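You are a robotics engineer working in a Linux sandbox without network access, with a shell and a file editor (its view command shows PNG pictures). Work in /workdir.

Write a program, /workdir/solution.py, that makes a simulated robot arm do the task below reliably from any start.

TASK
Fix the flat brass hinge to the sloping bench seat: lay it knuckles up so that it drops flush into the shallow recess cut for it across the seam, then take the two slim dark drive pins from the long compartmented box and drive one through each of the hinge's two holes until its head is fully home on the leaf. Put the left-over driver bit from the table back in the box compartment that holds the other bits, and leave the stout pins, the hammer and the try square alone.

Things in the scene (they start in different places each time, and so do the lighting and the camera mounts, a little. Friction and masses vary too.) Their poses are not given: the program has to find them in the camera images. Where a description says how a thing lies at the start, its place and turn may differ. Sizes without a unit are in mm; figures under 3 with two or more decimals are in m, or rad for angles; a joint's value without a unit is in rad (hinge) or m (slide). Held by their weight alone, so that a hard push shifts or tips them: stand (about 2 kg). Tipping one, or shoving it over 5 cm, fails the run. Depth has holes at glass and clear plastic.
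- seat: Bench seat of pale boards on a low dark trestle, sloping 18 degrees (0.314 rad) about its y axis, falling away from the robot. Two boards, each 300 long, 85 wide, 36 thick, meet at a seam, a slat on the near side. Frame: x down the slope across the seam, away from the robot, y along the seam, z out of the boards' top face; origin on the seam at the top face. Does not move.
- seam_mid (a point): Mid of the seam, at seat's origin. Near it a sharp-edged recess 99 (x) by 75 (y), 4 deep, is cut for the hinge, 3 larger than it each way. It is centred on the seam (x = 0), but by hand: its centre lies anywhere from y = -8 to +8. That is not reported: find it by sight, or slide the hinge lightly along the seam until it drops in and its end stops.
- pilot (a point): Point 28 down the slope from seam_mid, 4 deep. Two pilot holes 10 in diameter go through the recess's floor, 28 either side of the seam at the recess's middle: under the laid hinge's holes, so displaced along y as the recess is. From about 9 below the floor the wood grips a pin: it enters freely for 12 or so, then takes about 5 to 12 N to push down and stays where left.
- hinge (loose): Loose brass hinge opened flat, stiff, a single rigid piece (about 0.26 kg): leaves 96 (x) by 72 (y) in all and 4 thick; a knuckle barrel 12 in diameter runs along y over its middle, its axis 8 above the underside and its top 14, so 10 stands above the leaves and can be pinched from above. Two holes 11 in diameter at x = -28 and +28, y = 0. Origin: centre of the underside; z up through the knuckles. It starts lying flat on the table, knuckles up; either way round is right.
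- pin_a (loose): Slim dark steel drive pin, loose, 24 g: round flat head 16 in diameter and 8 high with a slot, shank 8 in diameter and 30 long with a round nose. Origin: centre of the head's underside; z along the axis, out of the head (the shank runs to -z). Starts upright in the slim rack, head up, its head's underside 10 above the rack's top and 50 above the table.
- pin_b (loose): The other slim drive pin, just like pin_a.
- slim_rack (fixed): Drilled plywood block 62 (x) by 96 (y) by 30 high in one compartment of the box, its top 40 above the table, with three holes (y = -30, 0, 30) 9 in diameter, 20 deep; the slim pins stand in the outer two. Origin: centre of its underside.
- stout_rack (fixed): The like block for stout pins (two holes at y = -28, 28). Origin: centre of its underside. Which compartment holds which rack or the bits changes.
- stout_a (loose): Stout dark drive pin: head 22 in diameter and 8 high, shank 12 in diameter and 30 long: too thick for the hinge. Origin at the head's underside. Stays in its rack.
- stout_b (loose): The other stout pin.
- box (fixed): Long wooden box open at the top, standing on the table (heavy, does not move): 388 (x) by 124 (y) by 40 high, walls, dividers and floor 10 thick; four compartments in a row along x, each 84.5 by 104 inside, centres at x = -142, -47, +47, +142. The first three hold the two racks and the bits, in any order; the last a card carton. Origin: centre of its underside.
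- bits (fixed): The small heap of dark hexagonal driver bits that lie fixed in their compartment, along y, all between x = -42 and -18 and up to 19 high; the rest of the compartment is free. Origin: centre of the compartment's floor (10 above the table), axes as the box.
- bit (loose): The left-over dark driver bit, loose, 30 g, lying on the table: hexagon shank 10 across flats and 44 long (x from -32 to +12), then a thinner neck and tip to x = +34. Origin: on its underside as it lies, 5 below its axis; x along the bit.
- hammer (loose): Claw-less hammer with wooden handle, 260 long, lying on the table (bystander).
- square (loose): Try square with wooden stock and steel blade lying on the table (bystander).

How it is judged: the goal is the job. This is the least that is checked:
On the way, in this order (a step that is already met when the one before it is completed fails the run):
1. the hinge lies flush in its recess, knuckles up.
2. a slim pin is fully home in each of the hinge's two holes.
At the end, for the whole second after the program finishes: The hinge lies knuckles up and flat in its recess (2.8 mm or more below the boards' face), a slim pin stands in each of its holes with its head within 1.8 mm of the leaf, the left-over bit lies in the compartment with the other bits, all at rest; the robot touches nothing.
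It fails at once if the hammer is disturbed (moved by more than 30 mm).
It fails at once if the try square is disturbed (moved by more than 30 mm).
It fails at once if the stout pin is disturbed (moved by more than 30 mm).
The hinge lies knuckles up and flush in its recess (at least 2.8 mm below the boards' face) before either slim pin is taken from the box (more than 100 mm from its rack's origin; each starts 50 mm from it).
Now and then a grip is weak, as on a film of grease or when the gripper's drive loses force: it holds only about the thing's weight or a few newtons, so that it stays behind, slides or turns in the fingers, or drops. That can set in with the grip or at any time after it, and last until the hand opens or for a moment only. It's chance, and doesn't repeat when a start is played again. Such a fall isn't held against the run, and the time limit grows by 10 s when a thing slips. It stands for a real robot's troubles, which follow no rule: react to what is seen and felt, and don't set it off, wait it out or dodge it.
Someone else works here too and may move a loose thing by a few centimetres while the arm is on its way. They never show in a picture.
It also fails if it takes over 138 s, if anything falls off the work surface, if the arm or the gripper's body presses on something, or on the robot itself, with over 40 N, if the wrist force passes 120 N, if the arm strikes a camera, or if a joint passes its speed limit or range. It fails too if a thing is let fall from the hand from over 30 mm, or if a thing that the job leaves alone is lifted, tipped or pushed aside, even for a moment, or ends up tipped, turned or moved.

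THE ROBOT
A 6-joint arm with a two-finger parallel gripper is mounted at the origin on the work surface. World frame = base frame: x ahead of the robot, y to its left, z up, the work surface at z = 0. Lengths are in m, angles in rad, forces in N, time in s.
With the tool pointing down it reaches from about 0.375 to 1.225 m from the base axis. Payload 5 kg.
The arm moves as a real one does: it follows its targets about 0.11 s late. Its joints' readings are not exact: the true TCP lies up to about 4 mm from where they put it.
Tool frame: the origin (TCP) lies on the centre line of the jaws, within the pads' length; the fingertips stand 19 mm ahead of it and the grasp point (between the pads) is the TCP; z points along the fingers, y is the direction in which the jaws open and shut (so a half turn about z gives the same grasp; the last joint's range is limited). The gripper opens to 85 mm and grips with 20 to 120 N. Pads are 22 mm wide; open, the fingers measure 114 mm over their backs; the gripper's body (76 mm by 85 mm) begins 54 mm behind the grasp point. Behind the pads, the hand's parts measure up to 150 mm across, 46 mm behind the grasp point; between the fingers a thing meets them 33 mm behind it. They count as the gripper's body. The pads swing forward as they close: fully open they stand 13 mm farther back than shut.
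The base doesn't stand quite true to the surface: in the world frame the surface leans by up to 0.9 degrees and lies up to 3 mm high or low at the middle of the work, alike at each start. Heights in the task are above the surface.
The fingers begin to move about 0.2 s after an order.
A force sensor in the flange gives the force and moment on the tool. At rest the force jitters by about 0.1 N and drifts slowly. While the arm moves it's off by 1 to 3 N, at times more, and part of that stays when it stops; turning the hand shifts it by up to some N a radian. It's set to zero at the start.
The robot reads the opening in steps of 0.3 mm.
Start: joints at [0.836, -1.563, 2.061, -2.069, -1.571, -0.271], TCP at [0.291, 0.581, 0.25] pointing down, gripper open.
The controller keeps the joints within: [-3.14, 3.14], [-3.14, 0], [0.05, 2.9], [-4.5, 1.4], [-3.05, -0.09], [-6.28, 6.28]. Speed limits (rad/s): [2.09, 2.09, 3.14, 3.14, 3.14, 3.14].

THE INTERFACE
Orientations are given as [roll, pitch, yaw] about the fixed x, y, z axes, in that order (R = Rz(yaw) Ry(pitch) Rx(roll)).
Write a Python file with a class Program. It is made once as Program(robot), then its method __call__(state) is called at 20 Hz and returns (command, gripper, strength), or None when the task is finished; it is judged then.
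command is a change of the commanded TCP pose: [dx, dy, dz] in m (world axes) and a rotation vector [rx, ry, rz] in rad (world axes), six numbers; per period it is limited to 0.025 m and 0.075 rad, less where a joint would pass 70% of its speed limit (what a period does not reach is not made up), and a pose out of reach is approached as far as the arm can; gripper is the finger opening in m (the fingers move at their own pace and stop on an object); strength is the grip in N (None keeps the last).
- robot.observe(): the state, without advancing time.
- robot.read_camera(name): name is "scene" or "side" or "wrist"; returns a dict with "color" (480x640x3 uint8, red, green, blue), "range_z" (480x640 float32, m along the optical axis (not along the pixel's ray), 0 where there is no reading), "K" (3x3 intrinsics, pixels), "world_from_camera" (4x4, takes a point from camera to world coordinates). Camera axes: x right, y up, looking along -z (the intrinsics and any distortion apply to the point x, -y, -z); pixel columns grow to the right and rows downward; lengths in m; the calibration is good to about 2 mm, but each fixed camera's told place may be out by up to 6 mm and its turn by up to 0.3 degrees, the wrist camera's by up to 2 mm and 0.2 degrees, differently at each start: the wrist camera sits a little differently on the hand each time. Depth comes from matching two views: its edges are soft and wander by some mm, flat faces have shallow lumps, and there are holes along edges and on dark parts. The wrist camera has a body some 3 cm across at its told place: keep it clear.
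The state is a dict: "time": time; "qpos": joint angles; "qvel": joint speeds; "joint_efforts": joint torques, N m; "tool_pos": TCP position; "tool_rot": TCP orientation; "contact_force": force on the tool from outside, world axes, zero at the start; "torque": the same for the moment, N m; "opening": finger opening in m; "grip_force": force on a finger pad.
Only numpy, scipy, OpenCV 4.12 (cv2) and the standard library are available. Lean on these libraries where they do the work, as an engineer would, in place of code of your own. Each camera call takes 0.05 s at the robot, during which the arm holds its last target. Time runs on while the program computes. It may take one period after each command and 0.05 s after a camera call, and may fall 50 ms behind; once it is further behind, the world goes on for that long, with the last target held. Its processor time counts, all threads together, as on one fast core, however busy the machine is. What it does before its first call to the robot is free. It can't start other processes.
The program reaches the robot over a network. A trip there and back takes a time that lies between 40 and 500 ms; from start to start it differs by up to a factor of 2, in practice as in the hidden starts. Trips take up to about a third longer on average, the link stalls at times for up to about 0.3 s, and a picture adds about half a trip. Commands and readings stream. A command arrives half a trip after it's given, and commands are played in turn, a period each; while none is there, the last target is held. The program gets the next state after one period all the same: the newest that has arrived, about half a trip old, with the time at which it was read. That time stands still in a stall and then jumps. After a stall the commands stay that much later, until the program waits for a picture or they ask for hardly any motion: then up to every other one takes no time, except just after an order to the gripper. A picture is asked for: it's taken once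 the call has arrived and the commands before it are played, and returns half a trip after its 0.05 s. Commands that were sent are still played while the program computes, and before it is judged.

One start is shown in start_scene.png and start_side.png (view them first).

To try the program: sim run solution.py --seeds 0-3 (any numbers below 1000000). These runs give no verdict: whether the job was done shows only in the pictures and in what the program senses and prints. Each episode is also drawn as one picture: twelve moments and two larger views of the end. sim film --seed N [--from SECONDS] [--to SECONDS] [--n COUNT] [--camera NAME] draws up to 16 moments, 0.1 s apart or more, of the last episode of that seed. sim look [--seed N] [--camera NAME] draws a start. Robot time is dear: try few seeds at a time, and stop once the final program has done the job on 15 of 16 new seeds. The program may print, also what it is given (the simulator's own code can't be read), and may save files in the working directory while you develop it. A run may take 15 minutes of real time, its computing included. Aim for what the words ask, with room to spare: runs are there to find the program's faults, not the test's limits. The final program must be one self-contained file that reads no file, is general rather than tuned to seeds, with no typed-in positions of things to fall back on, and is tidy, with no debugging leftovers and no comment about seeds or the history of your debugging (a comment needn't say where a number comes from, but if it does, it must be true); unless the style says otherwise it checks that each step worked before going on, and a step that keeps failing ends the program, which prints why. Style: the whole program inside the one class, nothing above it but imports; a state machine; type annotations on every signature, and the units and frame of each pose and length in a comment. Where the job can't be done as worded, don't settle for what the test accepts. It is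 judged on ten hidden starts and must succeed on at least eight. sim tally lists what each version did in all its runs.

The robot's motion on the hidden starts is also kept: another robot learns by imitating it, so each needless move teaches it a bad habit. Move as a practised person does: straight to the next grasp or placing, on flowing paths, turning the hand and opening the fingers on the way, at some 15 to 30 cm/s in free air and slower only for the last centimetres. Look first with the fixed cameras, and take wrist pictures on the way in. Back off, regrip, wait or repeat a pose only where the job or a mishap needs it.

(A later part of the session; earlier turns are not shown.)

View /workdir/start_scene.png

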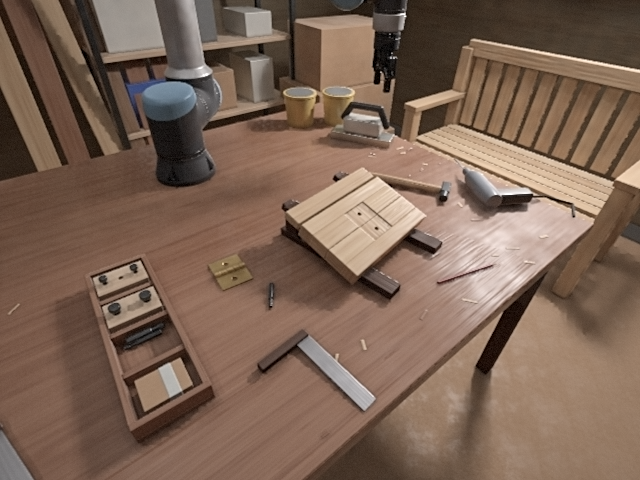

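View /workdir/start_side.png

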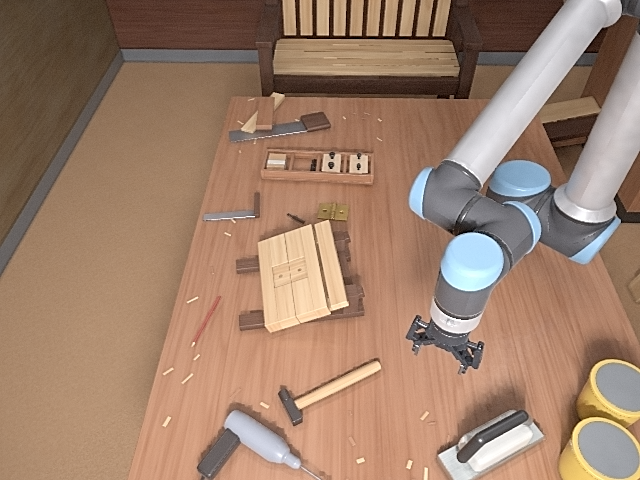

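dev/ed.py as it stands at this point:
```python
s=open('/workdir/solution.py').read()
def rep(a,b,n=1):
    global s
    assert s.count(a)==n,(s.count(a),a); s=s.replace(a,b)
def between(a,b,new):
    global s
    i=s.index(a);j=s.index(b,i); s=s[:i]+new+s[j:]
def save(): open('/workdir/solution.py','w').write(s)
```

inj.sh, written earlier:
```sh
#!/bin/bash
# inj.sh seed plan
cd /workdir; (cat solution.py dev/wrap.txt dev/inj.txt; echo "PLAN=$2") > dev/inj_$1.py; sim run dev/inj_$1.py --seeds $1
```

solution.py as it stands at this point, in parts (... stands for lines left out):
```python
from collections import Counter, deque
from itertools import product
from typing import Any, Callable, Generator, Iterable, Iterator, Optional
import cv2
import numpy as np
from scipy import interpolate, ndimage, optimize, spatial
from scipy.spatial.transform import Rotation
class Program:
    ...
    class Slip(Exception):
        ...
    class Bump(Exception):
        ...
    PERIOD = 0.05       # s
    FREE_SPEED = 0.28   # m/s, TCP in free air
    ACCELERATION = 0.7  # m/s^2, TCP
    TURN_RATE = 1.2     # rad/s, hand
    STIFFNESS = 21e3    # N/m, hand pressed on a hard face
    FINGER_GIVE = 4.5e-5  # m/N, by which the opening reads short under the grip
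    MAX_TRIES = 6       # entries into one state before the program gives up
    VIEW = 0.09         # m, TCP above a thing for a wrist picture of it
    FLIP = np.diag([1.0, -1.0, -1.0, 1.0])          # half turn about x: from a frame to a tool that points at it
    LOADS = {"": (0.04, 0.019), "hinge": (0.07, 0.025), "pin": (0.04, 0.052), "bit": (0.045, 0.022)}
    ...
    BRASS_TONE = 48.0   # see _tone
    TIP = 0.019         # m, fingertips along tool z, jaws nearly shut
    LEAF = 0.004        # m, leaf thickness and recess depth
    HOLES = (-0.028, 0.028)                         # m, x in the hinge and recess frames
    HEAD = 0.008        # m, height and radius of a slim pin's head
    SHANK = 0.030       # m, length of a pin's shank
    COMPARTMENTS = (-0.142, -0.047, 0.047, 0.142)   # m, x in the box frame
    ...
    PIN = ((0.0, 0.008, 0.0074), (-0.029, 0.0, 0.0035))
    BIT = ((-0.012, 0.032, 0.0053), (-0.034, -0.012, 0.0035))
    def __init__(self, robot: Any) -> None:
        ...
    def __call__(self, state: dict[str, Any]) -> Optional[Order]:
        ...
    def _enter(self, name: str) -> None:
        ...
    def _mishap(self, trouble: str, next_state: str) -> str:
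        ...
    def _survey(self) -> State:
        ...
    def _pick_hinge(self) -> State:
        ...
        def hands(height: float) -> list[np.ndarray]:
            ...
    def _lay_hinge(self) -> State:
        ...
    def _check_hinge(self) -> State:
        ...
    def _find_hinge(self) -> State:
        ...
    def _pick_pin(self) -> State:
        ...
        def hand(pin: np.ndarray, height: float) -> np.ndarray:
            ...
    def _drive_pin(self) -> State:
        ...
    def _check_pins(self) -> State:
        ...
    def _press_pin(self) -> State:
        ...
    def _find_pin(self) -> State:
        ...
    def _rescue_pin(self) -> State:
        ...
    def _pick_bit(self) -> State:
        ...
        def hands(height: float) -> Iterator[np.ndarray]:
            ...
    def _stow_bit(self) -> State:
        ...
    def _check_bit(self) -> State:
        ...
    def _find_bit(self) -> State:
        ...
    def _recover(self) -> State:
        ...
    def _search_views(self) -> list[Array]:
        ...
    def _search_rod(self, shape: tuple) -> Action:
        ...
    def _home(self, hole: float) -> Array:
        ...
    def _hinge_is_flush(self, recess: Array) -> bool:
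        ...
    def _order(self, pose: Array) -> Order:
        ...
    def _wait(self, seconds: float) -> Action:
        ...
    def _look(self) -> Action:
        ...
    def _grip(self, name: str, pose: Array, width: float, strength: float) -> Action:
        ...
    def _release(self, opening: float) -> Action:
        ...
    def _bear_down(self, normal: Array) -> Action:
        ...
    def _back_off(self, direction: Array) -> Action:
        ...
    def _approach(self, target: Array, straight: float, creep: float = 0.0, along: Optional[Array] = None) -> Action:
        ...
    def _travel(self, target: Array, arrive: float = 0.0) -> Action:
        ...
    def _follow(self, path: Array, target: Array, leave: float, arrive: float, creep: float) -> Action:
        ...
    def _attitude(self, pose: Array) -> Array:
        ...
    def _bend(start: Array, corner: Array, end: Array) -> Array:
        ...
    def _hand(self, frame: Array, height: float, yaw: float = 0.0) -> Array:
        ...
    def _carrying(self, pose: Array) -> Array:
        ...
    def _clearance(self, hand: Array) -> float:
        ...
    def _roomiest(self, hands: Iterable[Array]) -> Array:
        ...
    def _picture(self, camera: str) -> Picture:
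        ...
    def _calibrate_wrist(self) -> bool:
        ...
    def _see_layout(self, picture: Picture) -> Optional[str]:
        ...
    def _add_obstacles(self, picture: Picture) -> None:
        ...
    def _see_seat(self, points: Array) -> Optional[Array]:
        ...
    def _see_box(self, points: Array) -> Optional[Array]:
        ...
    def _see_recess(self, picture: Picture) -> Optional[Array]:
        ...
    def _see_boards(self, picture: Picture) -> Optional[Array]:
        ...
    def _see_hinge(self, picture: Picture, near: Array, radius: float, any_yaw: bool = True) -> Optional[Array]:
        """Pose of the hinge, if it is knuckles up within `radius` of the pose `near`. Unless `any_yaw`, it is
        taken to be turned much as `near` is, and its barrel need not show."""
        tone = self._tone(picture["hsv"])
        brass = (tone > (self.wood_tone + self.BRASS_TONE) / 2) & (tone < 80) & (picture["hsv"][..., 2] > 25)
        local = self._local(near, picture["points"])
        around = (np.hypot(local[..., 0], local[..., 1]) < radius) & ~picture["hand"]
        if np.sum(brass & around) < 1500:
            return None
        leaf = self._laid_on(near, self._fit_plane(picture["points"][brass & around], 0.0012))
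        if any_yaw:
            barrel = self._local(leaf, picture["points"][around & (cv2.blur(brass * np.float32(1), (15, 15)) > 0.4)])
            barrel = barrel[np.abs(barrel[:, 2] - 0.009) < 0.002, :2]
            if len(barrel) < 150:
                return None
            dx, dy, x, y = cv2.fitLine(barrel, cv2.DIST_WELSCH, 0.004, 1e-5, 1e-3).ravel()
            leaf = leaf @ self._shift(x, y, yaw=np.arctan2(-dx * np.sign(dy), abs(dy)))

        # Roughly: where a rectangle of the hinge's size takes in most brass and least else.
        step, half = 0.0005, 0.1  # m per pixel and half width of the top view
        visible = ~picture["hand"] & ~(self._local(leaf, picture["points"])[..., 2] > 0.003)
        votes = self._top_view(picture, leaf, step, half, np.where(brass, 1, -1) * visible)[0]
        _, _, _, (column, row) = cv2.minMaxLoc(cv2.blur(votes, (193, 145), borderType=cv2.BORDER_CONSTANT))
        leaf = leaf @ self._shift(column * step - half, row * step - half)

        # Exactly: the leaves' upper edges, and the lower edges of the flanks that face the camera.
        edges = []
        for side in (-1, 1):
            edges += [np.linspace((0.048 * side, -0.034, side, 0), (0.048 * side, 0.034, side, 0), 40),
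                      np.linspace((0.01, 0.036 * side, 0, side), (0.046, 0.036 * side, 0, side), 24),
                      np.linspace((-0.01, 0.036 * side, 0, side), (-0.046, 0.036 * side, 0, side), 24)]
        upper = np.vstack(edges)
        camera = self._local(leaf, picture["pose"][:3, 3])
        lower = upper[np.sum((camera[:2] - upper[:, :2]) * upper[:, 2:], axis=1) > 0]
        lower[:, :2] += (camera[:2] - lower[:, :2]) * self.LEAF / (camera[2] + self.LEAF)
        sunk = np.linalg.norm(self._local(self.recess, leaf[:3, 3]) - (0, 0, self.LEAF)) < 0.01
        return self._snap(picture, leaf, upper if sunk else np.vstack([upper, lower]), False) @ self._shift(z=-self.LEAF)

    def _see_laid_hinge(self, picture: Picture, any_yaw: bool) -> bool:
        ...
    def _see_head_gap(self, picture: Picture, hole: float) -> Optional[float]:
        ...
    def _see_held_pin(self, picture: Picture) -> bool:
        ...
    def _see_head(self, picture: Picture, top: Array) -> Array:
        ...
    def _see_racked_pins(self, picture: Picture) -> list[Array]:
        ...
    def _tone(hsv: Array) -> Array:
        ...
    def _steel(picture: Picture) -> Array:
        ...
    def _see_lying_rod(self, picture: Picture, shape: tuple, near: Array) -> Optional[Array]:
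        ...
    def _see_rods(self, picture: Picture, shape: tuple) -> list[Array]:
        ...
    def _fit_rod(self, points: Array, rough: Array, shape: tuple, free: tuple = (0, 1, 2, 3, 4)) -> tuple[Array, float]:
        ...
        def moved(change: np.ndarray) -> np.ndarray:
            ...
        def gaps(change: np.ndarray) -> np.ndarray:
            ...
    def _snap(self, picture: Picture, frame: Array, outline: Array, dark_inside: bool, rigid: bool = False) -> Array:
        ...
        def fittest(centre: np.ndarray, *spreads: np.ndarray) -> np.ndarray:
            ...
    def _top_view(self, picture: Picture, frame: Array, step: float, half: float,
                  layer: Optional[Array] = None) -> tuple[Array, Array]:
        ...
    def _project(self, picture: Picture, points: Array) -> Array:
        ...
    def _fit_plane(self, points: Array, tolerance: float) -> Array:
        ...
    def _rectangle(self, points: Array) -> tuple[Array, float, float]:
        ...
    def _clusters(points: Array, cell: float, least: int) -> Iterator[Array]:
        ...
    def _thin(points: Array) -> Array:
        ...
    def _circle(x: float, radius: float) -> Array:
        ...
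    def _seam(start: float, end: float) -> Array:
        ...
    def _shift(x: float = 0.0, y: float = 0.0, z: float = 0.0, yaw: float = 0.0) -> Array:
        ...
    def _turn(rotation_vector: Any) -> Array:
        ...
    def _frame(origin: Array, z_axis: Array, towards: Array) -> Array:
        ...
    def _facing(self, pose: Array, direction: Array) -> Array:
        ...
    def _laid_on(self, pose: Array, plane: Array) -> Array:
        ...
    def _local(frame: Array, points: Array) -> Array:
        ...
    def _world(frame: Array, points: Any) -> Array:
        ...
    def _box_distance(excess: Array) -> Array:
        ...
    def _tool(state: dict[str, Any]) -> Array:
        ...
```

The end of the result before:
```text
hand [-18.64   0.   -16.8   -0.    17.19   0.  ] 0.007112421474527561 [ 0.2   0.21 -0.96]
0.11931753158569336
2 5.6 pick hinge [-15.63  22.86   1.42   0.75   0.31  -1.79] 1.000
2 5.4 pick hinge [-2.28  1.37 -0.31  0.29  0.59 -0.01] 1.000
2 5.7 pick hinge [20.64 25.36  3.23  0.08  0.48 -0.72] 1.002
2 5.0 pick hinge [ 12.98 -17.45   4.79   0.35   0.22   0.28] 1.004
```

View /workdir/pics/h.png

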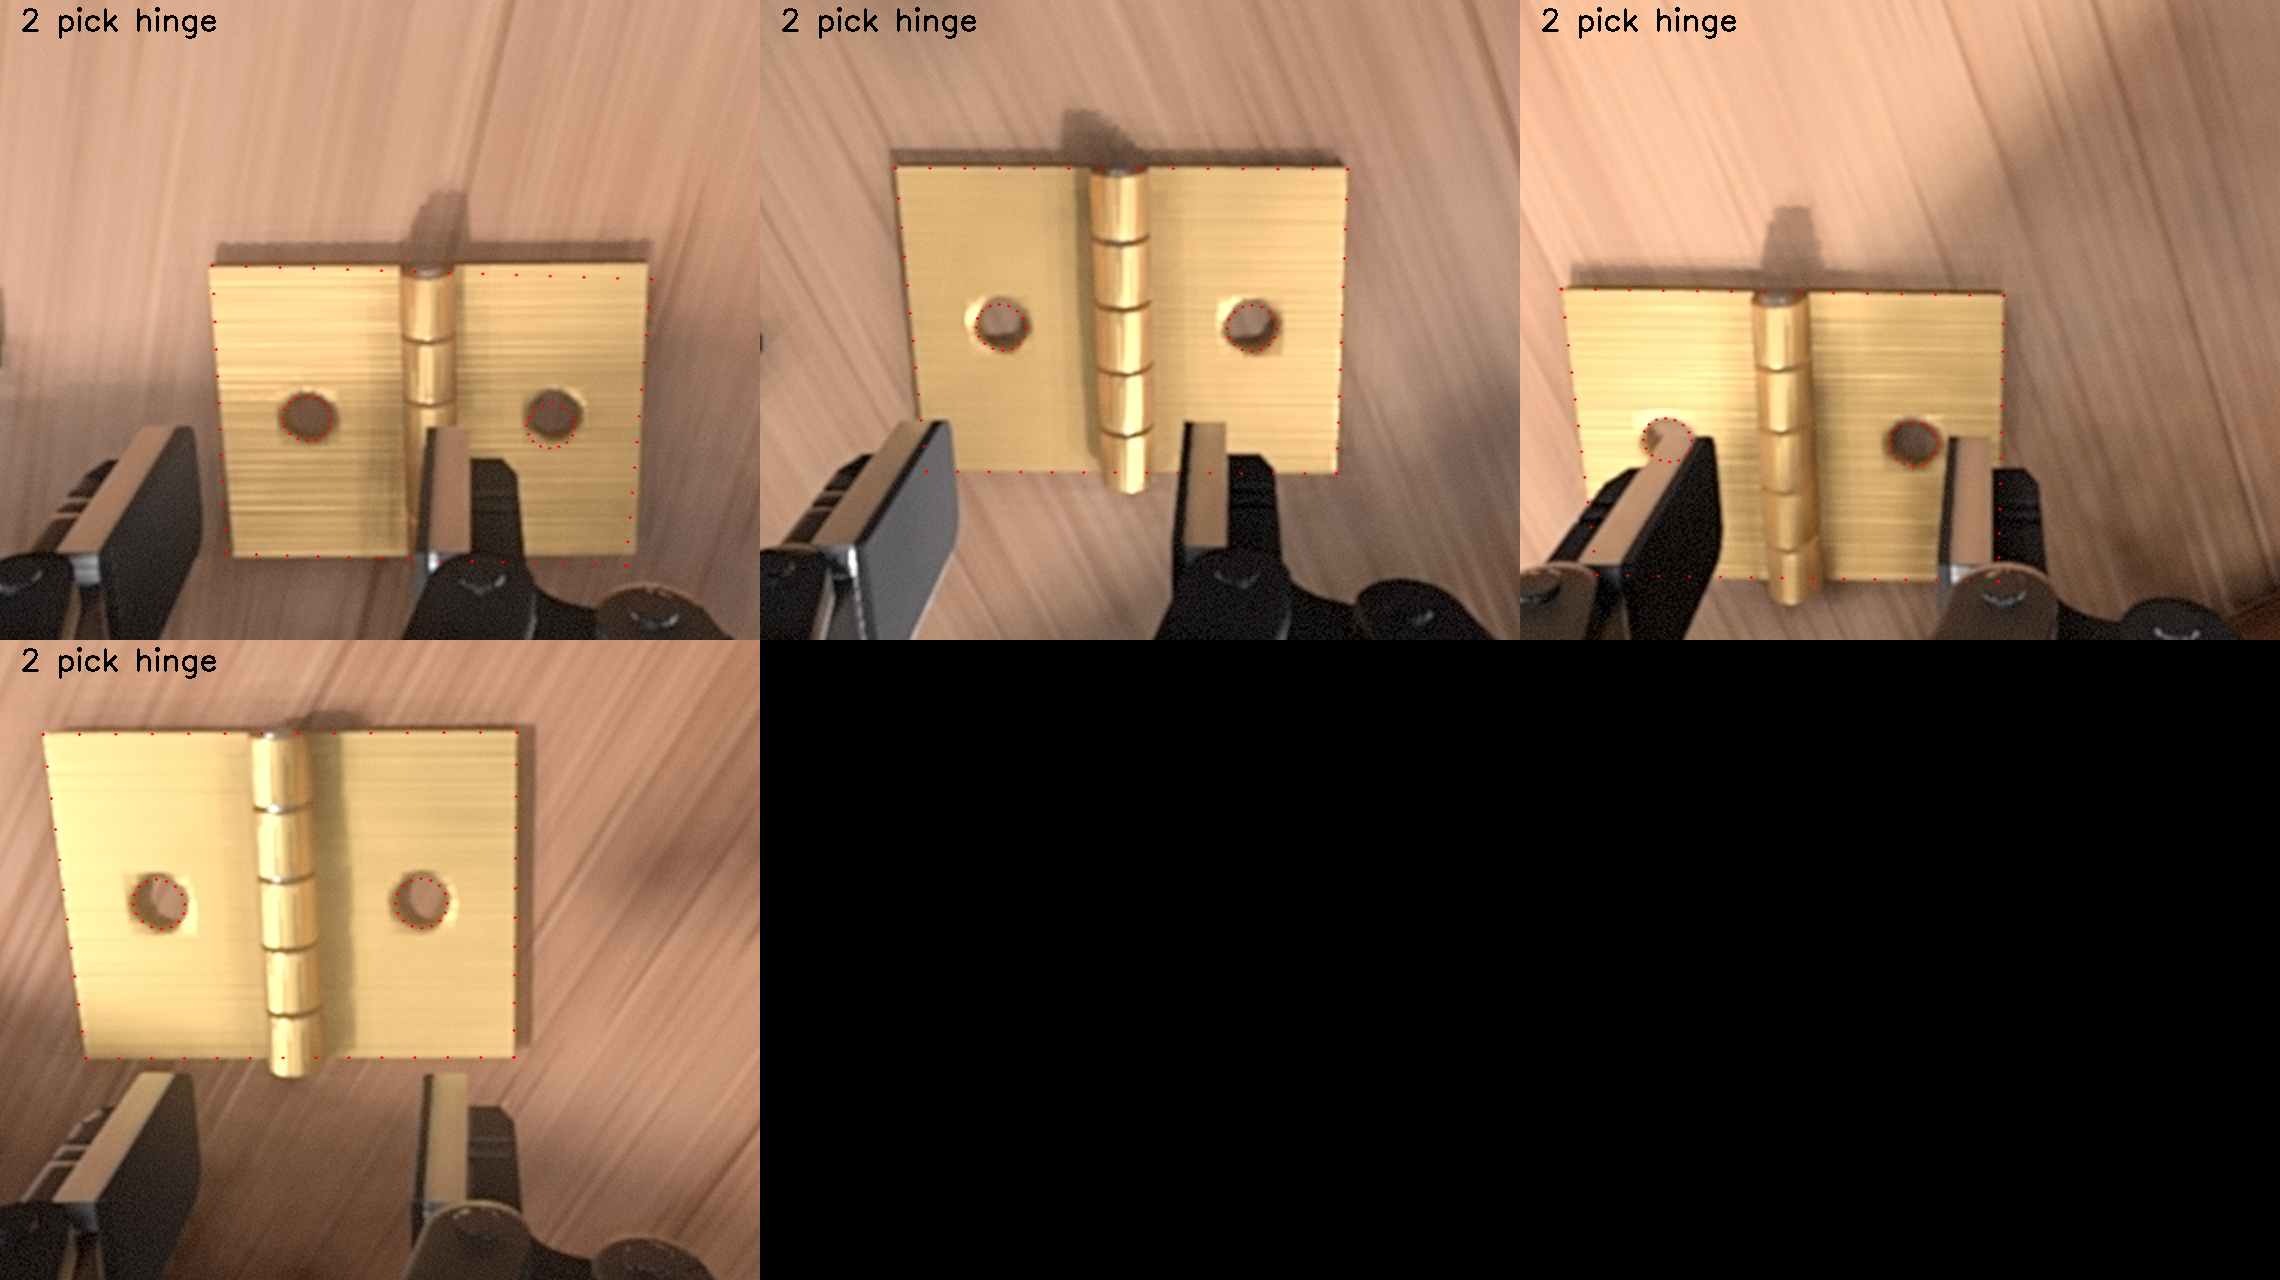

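```bash
cd /workdir/dev; python3 - <<'E'
from ed import *
between("        step, half = 0.0005, 0.1  # m per","        # Exactly",'''        step, half = 0.001, 0.1  # m per pixel and half width of the top view
        visible = ~picture["hand"] & ~(self._local(leaf, picture["points"])[..., 2] > 0.003)
        votes = self._top_view(picture, leaf, step, half, np.where(brass, 1, -1) * visible)[0]
        matches = []
        for degrees in np.arange(-15, 16, 1.5):
            turned = cv2.warpAffine(votes, cv2.getRotationMatrix2D((half / step,) * 2, degrees, 1), votes.shape)
            _, score, _, pixel = cv2.minMaxLoc(cv2.blur(turned, (95, 71), borderType=cv2.BORDER_CONSTANT))
            matches.append((score, degrees, pixel))
        _, degrees, pixel = max(matches)
        leaf = leaf @ self._shift(yaw=np.radians(degrees)) @ self._shift(*np.array(pixel) * step - half)

''')
save()
E
python3 rp.py 18548,17751,18042,15621 "pick hinge,lay hinge,check hinge,drive pin" | cut -c1-100; mv ../data/run_* ../data/old
(./inj.sh 21 "[('pin',1.3)]" & ./inj.sh 22 "[('pin',2.3)]" & ./inj.sh 23 "[('hinge',0.8),('bit',0.9)]" & ./inj.sh 24 "[('hinge',1.9),('pin',0.8)]"; wait) 2>&1
```

```text
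2 5.6 pick hinge [-16.19  21.42   1.41   0.76   0.3    0.6 ] 1.006
3 10.9 lay hinge held [ 0.21 -2.29 -0.34 -0.04 -0.06  0.93] 1.000 recess [-5.28  7.67  1.18  0.29  0
4 15.3 check hinge True in recess [ 1.48  0.38 -0.1   0.   -0.07 -0.46] 1.000 dz [ 0.   -0.    0.11 
6 24.9 drive pin True in recess [ 1.56  0.16 -0.13 -0.06 -0.07 -0.5 ] 1.000 dz [ 0.21 -0.   -0.26 -0
9 44.3 drive pin True in recess [ 1.56  0.37 -0.04 -0.01  0.05 -0.34] 1.000 dz [-0.21  0.    0.58 -0
2 5.4 pick hinge [-2.28  1.37 -0.31  0.29  0.59 -0.01] 1.000
3 10.1 lay hinge held [-0.21 -0.32 -0.45 -0.    0.01 -0.11] 1.000 recess [-7.29  6.68 -0.22  0.11  0
4 13.3 check hinge True in recess [ 1.51 -0.31 -0.12  0.05 -0.11 -0.09] 1.000 dz [ 0.   -0.   -0.01 
6 22.2 drive pin True in recess [ 1.59 -0.4  -0.12 -0.04 -0.12 -0.12] 1.000 dz [ 0.54 -0.   -0.24 -0
8 35.4 drive pin True in recess [ 1.58  0.1  -0.1  -0.08 -0.1  -0.04] 1.000 dz [-0.   -0.    0.45  0
2 5.7 pick hinge [20.64 25.36  3.23  0.08  0.48 -0.72] 1.002
3 10.8 lay hinge held [-0.21 -0.   -0.25 -0.24  0.05 -0.29] 1.002 recess [-7.97  6.    1.81 -0.01  0
4 14.2 check hinge True in recess [ 1.3   0.37 -0.18 -0.   -0.03 -0.1 ] 1.000 dz [ 0.21 -0.   -0.02 
6 23.1 drive pin True in recess [ 1.22  0.09 -0.17 -0.03  0.05 -0.1 ] 1.000 dz [ 0.5  -0.   -0.18 -0
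8 36.3 drive pin True in recess [ 2.29  0.39 -0.08  0.04  0.1  -0.18] 1.000 dz [-0.29  0.    0.39 -0
2 5.0 pick hinge [ 12.98 -17.45   4.79   0.35   0.22   0.28] 1.004
3 10.1 lay hinge held [ 0.12 -0.8  -0.04 -0.25  0.06 -0.2 ] 0.996 recess [-6.89  3.7   3.95  0.17  0
4 13.4 check hinge True in recess [ 1.51  0.6  -0.16 -0.03 -0.11 -0.33] 1.000 dz [ 0.09 -0.    0.04 
6 22.6 drive pin True in recess [ 1.22  0.37 -0.13 -0.05 -0.04 -0.24] 1.000 dz [ 0.59 -0.   -0.27 -0
8 36.1 drive pin True in recess [ 1.42  0.67 -0.1  -0.02 -0.08 -0.16] 1.000 dz [-0.   -0.    0.51  0
seed 21: ran (28.8 s)
  peaks (forces smoothed over 0.04 s; joint_speed as a share of its limit): {'wrist_N': 6.53, 'joint_speed': 0.39}
  printed:
    INJECT ['pin', 1.3] [ 0.592 -0.074  0.176]
    22.0 s, drive pin: the pin slipped from the fingers.
    27.1 s, rescue pin: there is no room for the hand at the dropped pin.
    Giving up in 'rescue pin': there is no room for the hand at the dropped pin.
    log 17663_25215
seed 23: stopped at 33.05 s: the force at the wrist passed 120 N (33.05 s)
  peaks (forces smoothed over 0.04 s; joint_speed as a share of its limit): {'wrist_N': 121.71, 'joint_speed': 0.37}; upsets: ['hinge was moved 27 mm at 3.6 s']
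  printed:
    INJECT ['hinge', 0.8] [ 0.564 -0.038  0.149]
    9.2 s, lay hinge: the hinge slipped from the fingers.
    25.6 s, pick hinge: the fingers did not close on the barrel.
    30.0 s, pick hinge: the fingers did not close on the barrel.
seed 21 drawn, picture: /workdir/pics/film_30_21.png
1 run
seed 23 drawn, picture: /workdir/pics/film_29_23.png
1 run
seed 24: ran (42.68 s, 0.05 s of it while the program computed)
  peaks (forces smoothed over 0.04 s; joint_speed as a share of its limit): {'wrist_N': 16.93, 'joint_speed': 0.39}; upsets: ['hinge was moved 35 mm at 3.9 s']
  printed:
    8.6 s, lay hinge: the hinge slipped from the fingers.
    INJECT ['hinge', 1.9] [0.569 0.226 0.162]
    17.1 s, lay hinge: the hinge slipped from the fingers.
    INJECT ['pin', 0.8] [ 0.588 -0.191  0.163]
    35.9 s, drive pin: the pin slipped from the fingers.
    41.0 s, rescue pin: there is no room for the hand at the dropped pin.
    Giving up in 'rescue pin': there is no room for the hand at the dropped pin.
    log 17663_25219
seed 24 drawn, picture: /workdir/pics/film_31_24.png
1 run
seed 22: ran (71.95 s)
  peaks (forces smoothed over 0.04 s; joint_speed as a share of its limit): {'wrist_N': 6.53, 'joint_speed': 0.47}
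  printed:
    21.6 s, drive pin: the pin slipped from the fingers.
    INJECT ['pin', 2.3] [0.515 0.211 0.174]
    29.7 s, drive pin: the pin slipped from the fingers.
    39.6 s, rescue pin: the fingers did not close on the lying pin's head.
    47.6 s, rescue pin: the fingers did not close on the lying pin's head.
    50.2 s, rescue pin: the lying pin is gone.
    54.2 s, rescue pin: the lying pin is gone.
    63.6 s, rescue pin: the fingers did not close on the lying pin's head.
    66.2 s, rescue pin: the lying pin is gone.
    Giving up in 'find pin': the lying pin is gone.
    log 17663_25222
seed 22 drawn, picture: /workdir/pics/film_32_22.png
1 run
```

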